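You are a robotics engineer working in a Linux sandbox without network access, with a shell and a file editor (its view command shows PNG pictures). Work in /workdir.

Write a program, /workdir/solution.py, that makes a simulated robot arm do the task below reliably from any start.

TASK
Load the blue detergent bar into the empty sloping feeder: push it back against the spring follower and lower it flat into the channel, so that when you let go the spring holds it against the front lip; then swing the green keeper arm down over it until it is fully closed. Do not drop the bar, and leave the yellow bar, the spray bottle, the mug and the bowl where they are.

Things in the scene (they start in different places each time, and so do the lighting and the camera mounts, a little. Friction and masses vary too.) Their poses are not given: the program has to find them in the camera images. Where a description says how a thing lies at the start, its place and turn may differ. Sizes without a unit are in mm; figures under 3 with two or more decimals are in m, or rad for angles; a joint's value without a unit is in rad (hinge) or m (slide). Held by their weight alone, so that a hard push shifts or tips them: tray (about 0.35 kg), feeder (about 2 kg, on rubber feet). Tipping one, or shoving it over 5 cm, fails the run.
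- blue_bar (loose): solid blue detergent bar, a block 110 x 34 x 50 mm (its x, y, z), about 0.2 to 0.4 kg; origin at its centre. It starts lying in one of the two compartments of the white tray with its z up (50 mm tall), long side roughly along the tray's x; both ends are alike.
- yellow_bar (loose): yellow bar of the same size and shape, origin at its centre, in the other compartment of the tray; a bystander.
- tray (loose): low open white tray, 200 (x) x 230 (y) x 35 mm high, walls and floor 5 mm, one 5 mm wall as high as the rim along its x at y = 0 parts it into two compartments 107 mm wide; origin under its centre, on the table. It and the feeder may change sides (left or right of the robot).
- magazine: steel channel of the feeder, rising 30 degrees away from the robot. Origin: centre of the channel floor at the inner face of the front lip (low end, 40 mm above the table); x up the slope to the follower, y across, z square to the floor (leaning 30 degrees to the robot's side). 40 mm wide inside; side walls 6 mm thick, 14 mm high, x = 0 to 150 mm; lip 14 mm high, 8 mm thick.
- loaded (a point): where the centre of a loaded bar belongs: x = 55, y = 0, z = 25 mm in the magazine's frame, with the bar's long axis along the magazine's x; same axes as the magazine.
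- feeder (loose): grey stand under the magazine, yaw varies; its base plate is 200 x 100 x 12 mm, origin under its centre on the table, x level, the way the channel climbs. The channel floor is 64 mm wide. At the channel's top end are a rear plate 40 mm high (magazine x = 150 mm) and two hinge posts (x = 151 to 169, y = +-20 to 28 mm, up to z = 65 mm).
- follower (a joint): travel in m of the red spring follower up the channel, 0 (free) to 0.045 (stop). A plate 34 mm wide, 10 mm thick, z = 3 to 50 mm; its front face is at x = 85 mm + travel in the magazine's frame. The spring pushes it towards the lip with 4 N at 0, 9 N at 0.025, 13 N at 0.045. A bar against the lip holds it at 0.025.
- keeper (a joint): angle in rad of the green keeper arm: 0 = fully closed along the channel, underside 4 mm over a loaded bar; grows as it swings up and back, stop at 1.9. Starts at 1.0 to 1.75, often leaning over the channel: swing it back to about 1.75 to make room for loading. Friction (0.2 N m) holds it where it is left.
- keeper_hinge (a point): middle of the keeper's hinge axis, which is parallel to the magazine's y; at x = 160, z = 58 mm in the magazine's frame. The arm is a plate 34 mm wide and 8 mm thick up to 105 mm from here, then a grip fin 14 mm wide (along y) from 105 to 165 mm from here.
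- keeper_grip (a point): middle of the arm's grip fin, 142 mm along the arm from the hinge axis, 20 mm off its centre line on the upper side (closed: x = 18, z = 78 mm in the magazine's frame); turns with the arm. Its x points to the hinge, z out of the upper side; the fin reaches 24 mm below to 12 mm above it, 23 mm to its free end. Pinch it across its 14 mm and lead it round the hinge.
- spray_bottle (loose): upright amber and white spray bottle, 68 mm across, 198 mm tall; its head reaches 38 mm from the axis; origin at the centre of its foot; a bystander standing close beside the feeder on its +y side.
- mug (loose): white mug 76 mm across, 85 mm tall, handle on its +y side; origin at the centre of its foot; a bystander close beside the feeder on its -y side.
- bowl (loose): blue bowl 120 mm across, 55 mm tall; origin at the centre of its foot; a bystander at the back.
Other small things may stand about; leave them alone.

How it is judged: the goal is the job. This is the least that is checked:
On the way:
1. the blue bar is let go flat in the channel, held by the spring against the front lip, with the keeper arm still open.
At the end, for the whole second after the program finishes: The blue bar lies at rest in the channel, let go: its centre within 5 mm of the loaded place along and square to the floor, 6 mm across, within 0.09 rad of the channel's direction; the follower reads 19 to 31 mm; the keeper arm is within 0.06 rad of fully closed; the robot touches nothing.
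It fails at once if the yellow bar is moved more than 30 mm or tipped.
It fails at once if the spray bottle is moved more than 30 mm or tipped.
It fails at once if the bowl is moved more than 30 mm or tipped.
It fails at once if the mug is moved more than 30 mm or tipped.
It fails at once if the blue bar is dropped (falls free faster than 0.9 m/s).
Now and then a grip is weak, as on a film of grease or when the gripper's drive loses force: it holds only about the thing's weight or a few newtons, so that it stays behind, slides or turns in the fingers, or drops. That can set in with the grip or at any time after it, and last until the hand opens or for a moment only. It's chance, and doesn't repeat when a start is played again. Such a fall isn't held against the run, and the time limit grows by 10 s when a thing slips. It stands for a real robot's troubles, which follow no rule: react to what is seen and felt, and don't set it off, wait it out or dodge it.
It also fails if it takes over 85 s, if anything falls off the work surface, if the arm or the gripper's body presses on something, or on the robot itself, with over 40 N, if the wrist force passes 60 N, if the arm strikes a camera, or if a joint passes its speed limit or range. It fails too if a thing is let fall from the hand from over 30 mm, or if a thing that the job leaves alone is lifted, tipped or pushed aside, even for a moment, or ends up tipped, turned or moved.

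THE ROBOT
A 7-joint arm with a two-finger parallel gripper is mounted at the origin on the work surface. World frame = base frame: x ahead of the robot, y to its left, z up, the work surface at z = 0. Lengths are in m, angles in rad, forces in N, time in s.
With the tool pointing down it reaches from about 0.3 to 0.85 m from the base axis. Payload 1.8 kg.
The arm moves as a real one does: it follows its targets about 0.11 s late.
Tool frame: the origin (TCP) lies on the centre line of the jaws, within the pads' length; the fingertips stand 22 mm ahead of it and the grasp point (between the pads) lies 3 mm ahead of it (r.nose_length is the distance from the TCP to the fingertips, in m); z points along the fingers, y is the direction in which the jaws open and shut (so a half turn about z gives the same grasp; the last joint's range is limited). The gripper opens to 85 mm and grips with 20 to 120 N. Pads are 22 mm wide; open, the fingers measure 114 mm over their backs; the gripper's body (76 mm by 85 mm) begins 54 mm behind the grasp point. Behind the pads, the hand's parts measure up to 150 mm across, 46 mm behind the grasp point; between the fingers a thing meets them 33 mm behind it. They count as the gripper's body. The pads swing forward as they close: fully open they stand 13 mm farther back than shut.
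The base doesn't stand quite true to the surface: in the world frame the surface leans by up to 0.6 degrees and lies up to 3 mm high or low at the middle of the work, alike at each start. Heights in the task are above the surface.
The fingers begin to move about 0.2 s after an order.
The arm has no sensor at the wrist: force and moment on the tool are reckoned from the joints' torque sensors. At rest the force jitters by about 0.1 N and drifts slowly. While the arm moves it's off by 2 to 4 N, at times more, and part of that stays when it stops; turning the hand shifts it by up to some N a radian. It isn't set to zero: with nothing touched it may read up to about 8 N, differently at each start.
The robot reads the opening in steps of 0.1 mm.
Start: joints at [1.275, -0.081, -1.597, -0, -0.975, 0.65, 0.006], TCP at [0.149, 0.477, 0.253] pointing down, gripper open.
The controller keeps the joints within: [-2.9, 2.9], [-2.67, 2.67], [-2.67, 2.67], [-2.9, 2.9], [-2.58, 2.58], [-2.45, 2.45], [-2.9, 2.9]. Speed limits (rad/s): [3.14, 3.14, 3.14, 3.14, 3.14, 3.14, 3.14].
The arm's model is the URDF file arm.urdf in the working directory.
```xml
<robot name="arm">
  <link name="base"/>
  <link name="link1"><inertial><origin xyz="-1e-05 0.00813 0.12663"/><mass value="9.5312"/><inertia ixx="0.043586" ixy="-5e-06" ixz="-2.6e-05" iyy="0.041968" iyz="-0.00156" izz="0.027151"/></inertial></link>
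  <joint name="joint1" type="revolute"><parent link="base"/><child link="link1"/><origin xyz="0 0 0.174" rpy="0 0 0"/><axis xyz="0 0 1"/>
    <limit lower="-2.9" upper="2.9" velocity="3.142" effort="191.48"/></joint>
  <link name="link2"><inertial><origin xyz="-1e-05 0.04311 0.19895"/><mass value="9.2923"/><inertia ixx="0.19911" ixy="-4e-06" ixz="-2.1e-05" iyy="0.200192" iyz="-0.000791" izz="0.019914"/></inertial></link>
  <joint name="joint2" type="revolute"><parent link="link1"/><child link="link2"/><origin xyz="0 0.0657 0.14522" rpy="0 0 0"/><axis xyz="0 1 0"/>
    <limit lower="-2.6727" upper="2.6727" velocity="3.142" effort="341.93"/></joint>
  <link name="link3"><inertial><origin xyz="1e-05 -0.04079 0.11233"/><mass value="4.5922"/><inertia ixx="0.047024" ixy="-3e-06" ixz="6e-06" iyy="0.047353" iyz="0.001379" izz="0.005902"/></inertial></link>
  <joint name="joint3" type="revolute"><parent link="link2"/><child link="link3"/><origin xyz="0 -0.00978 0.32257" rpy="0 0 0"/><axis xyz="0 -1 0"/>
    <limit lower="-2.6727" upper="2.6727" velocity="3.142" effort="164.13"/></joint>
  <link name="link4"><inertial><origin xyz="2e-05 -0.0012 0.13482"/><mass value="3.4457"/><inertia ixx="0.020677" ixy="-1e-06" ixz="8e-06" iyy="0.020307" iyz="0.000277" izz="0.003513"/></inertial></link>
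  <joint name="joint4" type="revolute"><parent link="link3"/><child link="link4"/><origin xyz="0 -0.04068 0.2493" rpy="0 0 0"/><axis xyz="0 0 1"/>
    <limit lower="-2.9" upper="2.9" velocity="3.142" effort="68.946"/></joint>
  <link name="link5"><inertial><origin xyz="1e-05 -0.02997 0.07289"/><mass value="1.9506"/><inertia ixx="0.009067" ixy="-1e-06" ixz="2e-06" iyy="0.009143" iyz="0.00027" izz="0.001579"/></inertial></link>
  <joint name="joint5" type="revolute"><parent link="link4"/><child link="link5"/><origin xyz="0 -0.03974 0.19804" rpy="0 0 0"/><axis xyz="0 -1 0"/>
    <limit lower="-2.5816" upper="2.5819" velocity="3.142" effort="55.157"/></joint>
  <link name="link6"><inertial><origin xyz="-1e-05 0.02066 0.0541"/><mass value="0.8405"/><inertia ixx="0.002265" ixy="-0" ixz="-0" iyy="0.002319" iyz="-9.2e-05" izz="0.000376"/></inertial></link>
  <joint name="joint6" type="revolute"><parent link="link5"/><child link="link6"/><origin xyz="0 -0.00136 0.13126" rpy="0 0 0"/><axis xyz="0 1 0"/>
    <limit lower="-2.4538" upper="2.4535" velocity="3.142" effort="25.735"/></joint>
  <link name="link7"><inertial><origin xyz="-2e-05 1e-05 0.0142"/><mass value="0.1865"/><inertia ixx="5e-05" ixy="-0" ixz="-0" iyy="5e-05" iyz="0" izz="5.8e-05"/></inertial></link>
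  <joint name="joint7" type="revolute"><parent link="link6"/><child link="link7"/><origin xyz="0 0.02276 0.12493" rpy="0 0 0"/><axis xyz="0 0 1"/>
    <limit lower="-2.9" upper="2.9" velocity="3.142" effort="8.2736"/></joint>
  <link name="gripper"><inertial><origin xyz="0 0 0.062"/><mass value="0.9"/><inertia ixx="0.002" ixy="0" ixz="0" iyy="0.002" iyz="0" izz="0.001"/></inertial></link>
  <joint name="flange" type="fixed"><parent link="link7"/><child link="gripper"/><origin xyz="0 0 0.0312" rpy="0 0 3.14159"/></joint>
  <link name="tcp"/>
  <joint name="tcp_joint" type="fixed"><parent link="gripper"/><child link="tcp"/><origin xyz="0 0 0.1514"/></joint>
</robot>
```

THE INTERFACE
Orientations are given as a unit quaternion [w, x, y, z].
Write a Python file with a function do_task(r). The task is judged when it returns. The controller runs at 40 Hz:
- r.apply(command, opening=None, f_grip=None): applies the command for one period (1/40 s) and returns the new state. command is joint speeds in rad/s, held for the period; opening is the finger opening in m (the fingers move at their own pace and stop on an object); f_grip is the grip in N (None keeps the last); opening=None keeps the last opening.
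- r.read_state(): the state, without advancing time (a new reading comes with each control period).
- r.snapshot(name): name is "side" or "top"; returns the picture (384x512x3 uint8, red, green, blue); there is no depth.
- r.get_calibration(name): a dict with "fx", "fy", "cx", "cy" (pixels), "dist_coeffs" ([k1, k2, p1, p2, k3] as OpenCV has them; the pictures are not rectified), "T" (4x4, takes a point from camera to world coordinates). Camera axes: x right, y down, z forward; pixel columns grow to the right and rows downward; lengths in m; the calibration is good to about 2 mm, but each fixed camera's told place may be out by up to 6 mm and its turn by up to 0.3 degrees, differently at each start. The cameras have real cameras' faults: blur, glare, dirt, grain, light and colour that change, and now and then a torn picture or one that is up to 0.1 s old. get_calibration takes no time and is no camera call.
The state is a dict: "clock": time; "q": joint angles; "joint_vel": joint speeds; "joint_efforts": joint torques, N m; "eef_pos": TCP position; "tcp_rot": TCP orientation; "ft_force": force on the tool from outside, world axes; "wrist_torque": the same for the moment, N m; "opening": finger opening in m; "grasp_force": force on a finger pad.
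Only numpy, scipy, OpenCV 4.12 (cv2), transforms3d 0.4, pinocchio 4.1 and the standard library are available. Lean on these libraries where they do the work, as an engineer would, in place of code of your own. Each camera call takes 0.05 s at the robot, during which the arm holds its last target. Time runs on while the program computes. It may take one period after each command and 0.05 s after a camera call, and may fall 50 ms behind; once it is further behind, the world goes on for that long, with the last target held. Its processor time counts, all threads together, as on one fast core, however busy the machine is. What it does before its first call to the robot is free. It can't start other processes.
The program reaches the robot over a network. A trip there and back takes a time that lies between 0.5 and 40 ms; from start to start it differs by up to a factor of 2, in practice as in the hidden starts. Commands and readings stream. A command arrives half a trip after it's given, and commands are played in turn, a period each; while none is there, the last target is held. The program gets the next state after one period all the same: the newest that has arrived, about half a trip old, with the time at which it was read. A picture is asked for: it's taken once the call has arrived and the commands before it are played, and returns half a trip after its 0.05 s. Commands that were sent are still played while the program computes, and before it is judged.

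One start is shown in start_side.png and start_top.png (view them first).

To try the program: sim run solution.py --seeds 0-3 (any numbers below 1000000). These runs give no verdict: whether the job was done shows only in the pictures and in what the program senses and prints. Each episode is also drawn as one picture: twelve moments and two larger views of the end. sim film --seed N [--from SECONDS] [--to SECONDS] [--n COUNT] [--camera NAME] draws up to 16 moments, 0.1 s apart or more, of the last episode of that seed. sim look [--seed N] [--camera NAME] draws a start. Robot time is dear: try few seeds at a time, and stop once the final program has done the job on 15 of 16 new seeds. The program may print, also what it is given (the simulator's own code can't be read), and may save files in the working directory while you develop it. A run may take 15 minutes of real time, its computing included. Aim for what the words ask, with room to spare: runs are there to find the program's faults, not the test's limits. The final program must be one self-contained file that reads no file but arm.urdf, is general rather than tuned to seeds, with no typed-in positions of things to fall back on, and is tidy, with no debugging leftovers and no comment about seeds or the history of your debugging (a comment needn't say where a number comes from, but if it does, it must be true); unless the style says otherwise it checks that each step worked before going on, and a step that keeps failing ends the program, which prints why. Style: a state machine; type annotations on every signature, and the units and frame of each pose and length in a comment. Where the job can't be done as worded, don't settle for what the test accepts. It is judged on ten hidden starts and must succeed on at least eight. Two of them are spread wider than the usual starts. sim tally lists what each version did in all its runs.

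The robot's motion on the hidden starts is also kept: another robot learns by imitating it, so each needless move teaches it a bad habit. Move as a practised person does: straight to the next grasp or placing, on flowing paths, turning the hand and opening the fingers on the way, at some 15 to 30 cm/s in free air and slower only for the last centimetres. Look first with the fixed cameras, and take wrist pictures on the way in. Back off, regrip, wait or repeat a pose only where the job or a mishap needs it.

View /workdir/start_side.png

View /workdir/start_top.png

```bash
cd /workdir; ls -la; sim --help; sim run --help; sim look --help; sim film --help; nproc; python -V
```

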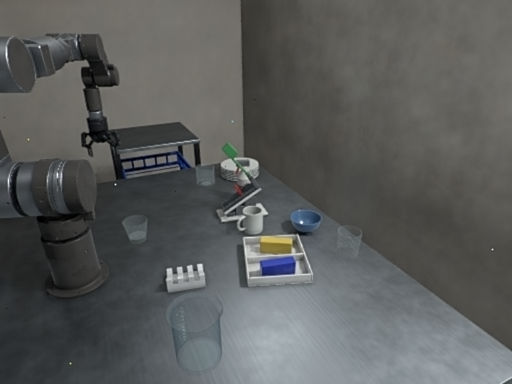

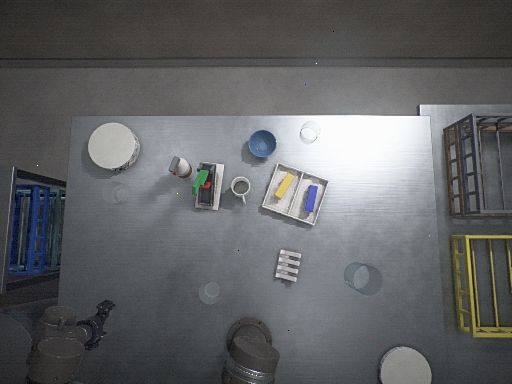

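```text
total 504
drwxr-xr-x  3 agent agent   4096 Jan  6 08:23 .
drwxr-xr-x 23 root  root    4096 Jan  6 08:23 ..
-rw-r--r--  1 agent agent   3495 Jan  1  1970 arm.urdf
drwxr-xr-x  2 agent agent   4096 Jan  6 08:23 pics
-rw-r--r--  1 agent agent 202738 Jan  1  1970 start_side.png
-rw-r--r--  1 agent agent 293645 Jan  1  1970 start_top.png
usage: sim [-h] {run,look,film,tally} ...

positional arguments:
  {run,look,film,tally}

options:
  -h, --help            show this help message and exit
usage: sim run [-h] [--seeds SEEDS] [--film] program

positional arguments:
  program

options:
  -h, --help     show this help message and exit
  --seeds SEEDS
  --film
usage: sim look [-h] [--seed SEED] [--camera CAMERA]

options:
  -h, --help       show this help message and exit
  --seed SEED
  --camera CAMERA
usage: sim film [-h] [--seed SEED] [--from START] [--to STOP] [--n N]
                [--camera CAMERA]

options:
  -h, --help       show this help message and exit
  --seed SEED
  --from START
  --to STOP
  --n N
  --camera CAMERA
4
Python 3.13.15
```

```bash
cd /workdir; mkdir -p data; cat > collect.py <<'E'
import numpy as np, pickle, time, os
def do_task(r):
    d={'cal':{n:r.get_calibration(n) for n in('side','top')},'s':r.read_state(),'nose':r.nose_length}
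    d['im']={n:[] for n in('side','top')}
    for i in range(5):
        for n in('side','top'): d['im'][n].append(r.snapshot(n))
    k=len(os.listdir('data'))
    pickle.dump(d,open(f'data/d{k:03d}.pkl','wb'))
    print(k,d['cal'],d['s'],r.read_state()['clock'],[a for a in dir(r) if a[0]!='_'])
E
time sim run collect.py --seeds 0-1; ls data pics; sim tally
```

```bash
cd /workdir; sim look --seed 2; ls pics; python -c "
import cv2
for n,(x0,y0,x1,y1) in dict(side=(190,125,370,295),top=(160,115,340,240)).items():
    im=cv2.imread(f'start_{n}.png')[y0:y1,x0:x1]; cv2.imwrite(f'/tmp/{n}.png',cv2.resize(im,None,fx=6,fy=6,interpolation=cv2.INTER_CUBIC))
"; pip list 2>/dev/null
```

View /tmp/side.png

View /tmp/top.png

```text
seed 0: ran (2.02 s)
  peaks (forces smoothed over 0.04 s; joint_speed as a share of its limit): {'wrist_N': 0.89, 'joint_speed': 0.01}
  printed:
    1 {'side': {'fx': 350.6773333333333, 'fy': 350.6773333333333, 'cx': 255.5, 'cy': 191.5, 'dist_coeffs': array([-0.05,  0.06,  0.  ,  0.  ,  0.  ]), 'T': array([[ 0.90861196, -0.16766455,  0.38250871,  0.13920922],
           [-0.41741391, -0.39479248,  0.81847696, -1.02230902],
           [ 0.01378199, -0.9033424 , -0.42869868,  0.71514704],
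           [ 0.        ,  0.        ,  0.        ,  1.        ]])}, 'top': {'fx': 314.88800000000003, 'fy': 314.472, 'cx': 253.708, 'cy': 192.716, 'dist_coeffs': array([-0.04968,  0.05976, -0.0006 ,  0.00123, -0.02101]), 'T': array([[-0.00732725, -0.98782337,  0.15540691,  0.42687126],
           [-0.99991358,  0.00554134, -0.01192192, -0.00882733],
           [ 0.01091559, -0.15548084, -0.9877786 ,  1.31990961],
           [ 0.        ,  0.        ,  0.        ,  1.        ]])}} {'clock': 0.0, 'q': array([ 1.27512707e+00, -7.58470171e-02, -1.60897333e+00,  1.28702253e-03,
           -9.77338546e-01,  6.50399353e-01,  6.24778197e-03]), 'joint_vel': array([-2.63494893e-03,  1.92087531e-02, -3.38184970e-02,  4.99157927e-03,
           -1.05449210e-02,  9.08351781e-03,  3.16742379e-06]), 'joint_efforts': array([  0.82229576, -35.37655437,  38.01059229,  -1.01095603,
             1.17957538,   1.01931423,  -0.1375854 ]), 'eef_pos': array([0.14642601, 0.47191762, 0.24423938]), 'tcp_rot': array([ 0.00524435,  0.80534837,  0.59272317, -0.00810896]), 'ft_force': array([ 2.16891263,  2.67980602, -4.39370043]), 'wrist_torque': array([ 0.35529664, -0.55514507, -0.16413227]), 'grasp_force': 0.0, 'opening': 0.08542799999999999} 0.7167 ['Unreachable', 'apply', 'get_calibration', 'nose_length', 'read_state', 'snapshot']
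seed 1: ran (2.02 s)
  peaks (forces smoothed over 0.04 s; joint_speed as a share of its limit): {'wrist_N': 0.89, 'joint_speed': 0.01}
  printed:
    0 {'side': {'fx': 350.6773333333333, 'fy': 350.6773333333333, 'cx': 255.5, 'cy': 191.5, 'dist_coeffs': array([-0.05,  0.06,  0.  ,  0.  ,  0.  ]), 'T': array([[ 0.90209268, -0.20551973,  0.37946072,  0.13875035],
           [-0.43111948, -0.39027869,  0.8135223 , -1.0078494 ],
           [-0.01909945, -0.89746542, -0.44067111,  0.72943349],
           [ 0.        ,  0.        ,  0.        ,  1.        ]])}, 'top': {'fx': 314.88800000000003, 'fy': 314.472, 'cx': 253.708, 'cy': 192.716, 'dist_coeffs': array([-0.04968,  0.05976, -0.0006 ,  0.00123, -0.02101]), 'T': array([[-0.01993088, -0.98624991,  0.16405451,  0.40932784],
           [-0.99978864,  0.01883289, -0.00824565,  0.00193643],
           [ 0.00504265, -0.16418418, -0.98641681,  1.34084063],
           [ 0.        ,  0.        ,  0.        ,  1.        ]])}} {'clock': 0.0, 'q': array([ 1.27515749e+00, -7.58191428e-02, -1.60901574e+00,  1.25674723e-03,
           -9.77329954e-01,  6.50479803e-01,  6.18766355e-03]), 'joint_vel': array([-0.0024157 ,  0.01976556, -0.03095801,  0.00628863, -0.01035672,
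            0.00794546,  0.00043271]), 'joint_efforts': array([  0.72212259, -33.91625383,  38.66405443,  -1.39865821,
             3.40393184,  -0.7056878 ,  -0.13291079]), 'eef_pos': array([0.14641201, 0.47188002, 0.24420525]), 'tcp_rot': array([ 0.00529883,  0.80532141,  0.59275864, -0.00815698]), 'ft_force': array([-0.01226286, -3.61626274, -1.16161609]), 'wrist_torque': array([-0.17639836,  0.04816222, -0.16245232]), 'grasp_force': 0.0, 'opening': 0.08542799999999999} 0.7167 ['Unreachable', 'apply', 'get_calibration', 'nose_length', 'read_state', 'snapshot']
2 run
data:
d000.pkl
d001.pkl

pics:
version 1, collect.py: 2 runs, on seeds 0-1; peak wrist force 1 N, highest fall 0 mm, largest shift of a thing to be left alone 0 mm
The program as it stands hasn't run.

real	0m4.853s
user	0m0.030s
sys	0m0.000s
```

```text
picture: /workdir/pics/look_1.png
look_1.png
```

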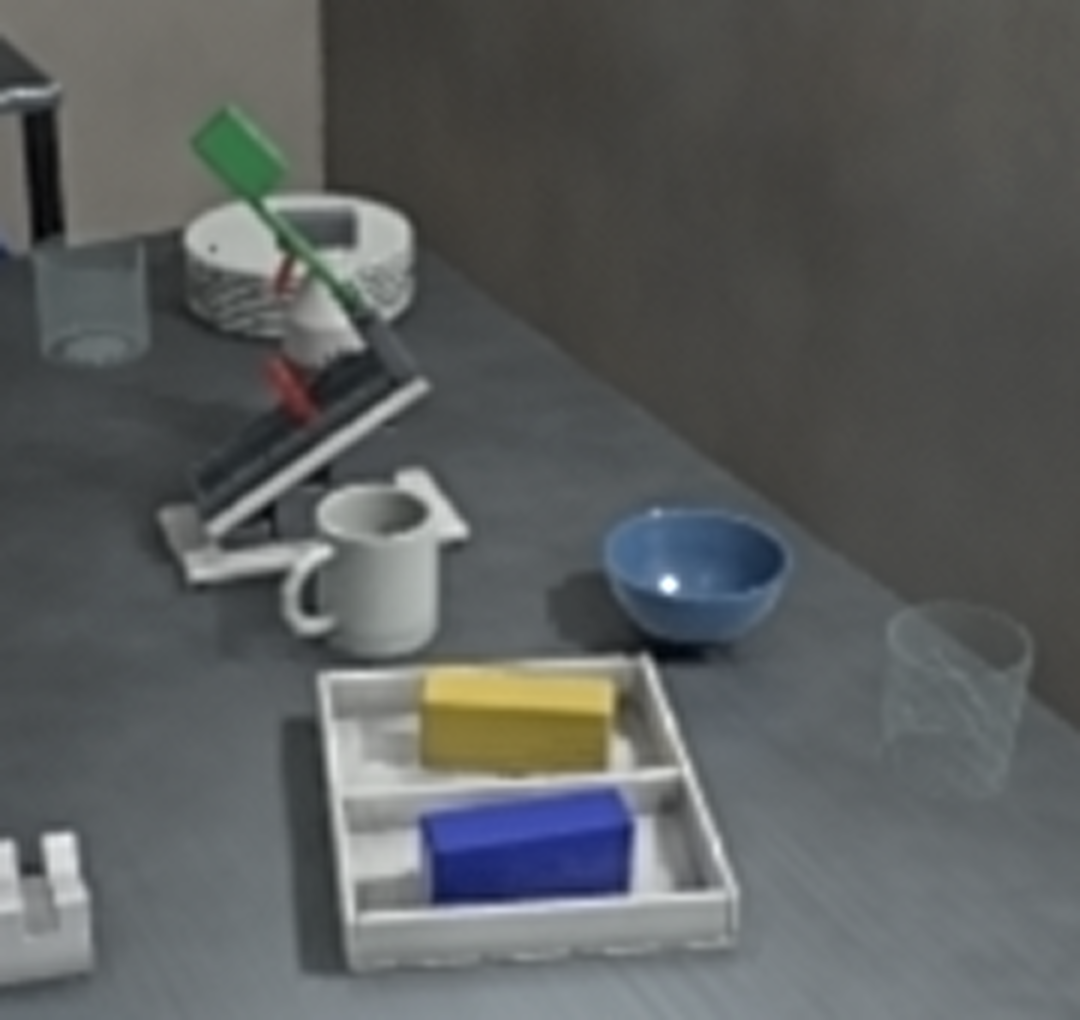

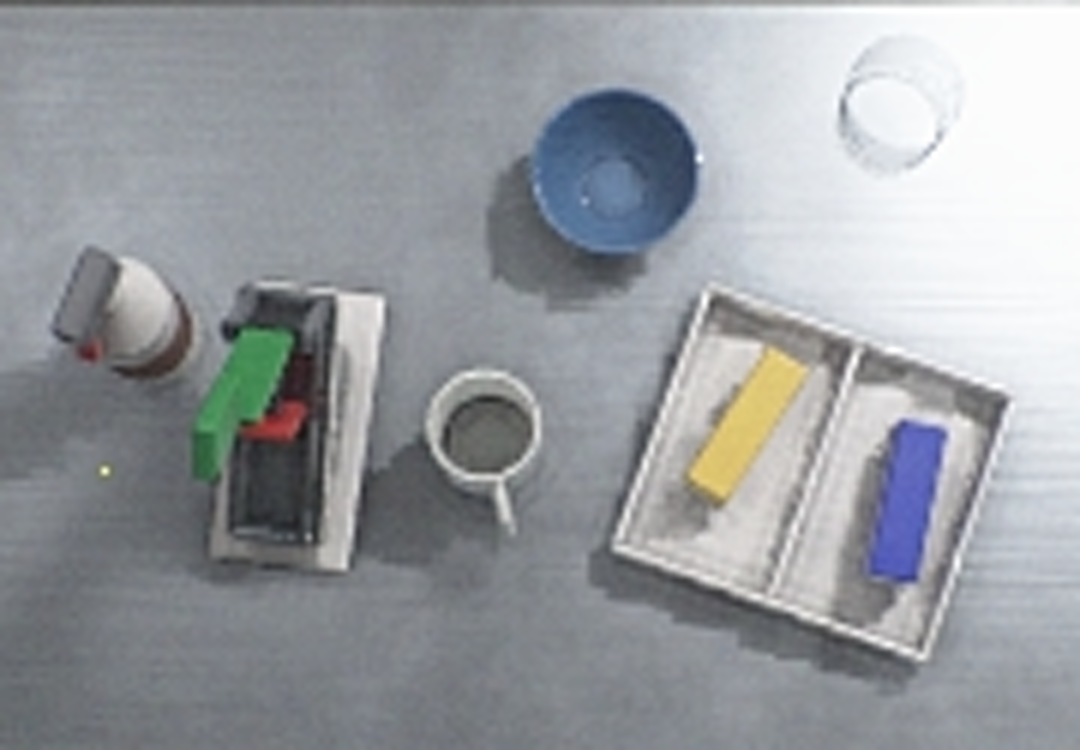

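```bash
cd /workdir; for s in 3 4 5 6 7 8 9 10 11 12 13; do sim look --seed $s; done; python -c "
import cv2
print(cv2.imread('pics/look_1.png').shape)"; sim look --seed 2 --camera top; sim look --seed 2 --camera foo;  ls pics
```

View /workdir/pics/look_1.png

```text
picture: /workdir/pics/look_2.png
picture: /workdir/pics/look_3.png
picture: /workdir/pics/look_4.png
picture: /workdir/pics/look_5.png
picture: /workdir/pics/look_6.png
picture: /workdir/pics/look_7.png
picture: /workdir/pics/look_8.png
picture: /workdir/pics/look_9.png
picture: /workdir/pics/look_10.png
picture: /workdir/pics/look_11.png
picture: /workdir/pics/look_12.png
(384, 512, 3)
picture: /workdir/pics/look_13.png
look_1.png
look_10.png
look_11.png
look_12.png
look_13.png
look_2.png
look_3.png
look_4.png
look_5.png
look_6.png
look_7.png
look_8.png
look_9.png
refused: cameras: side, top
```

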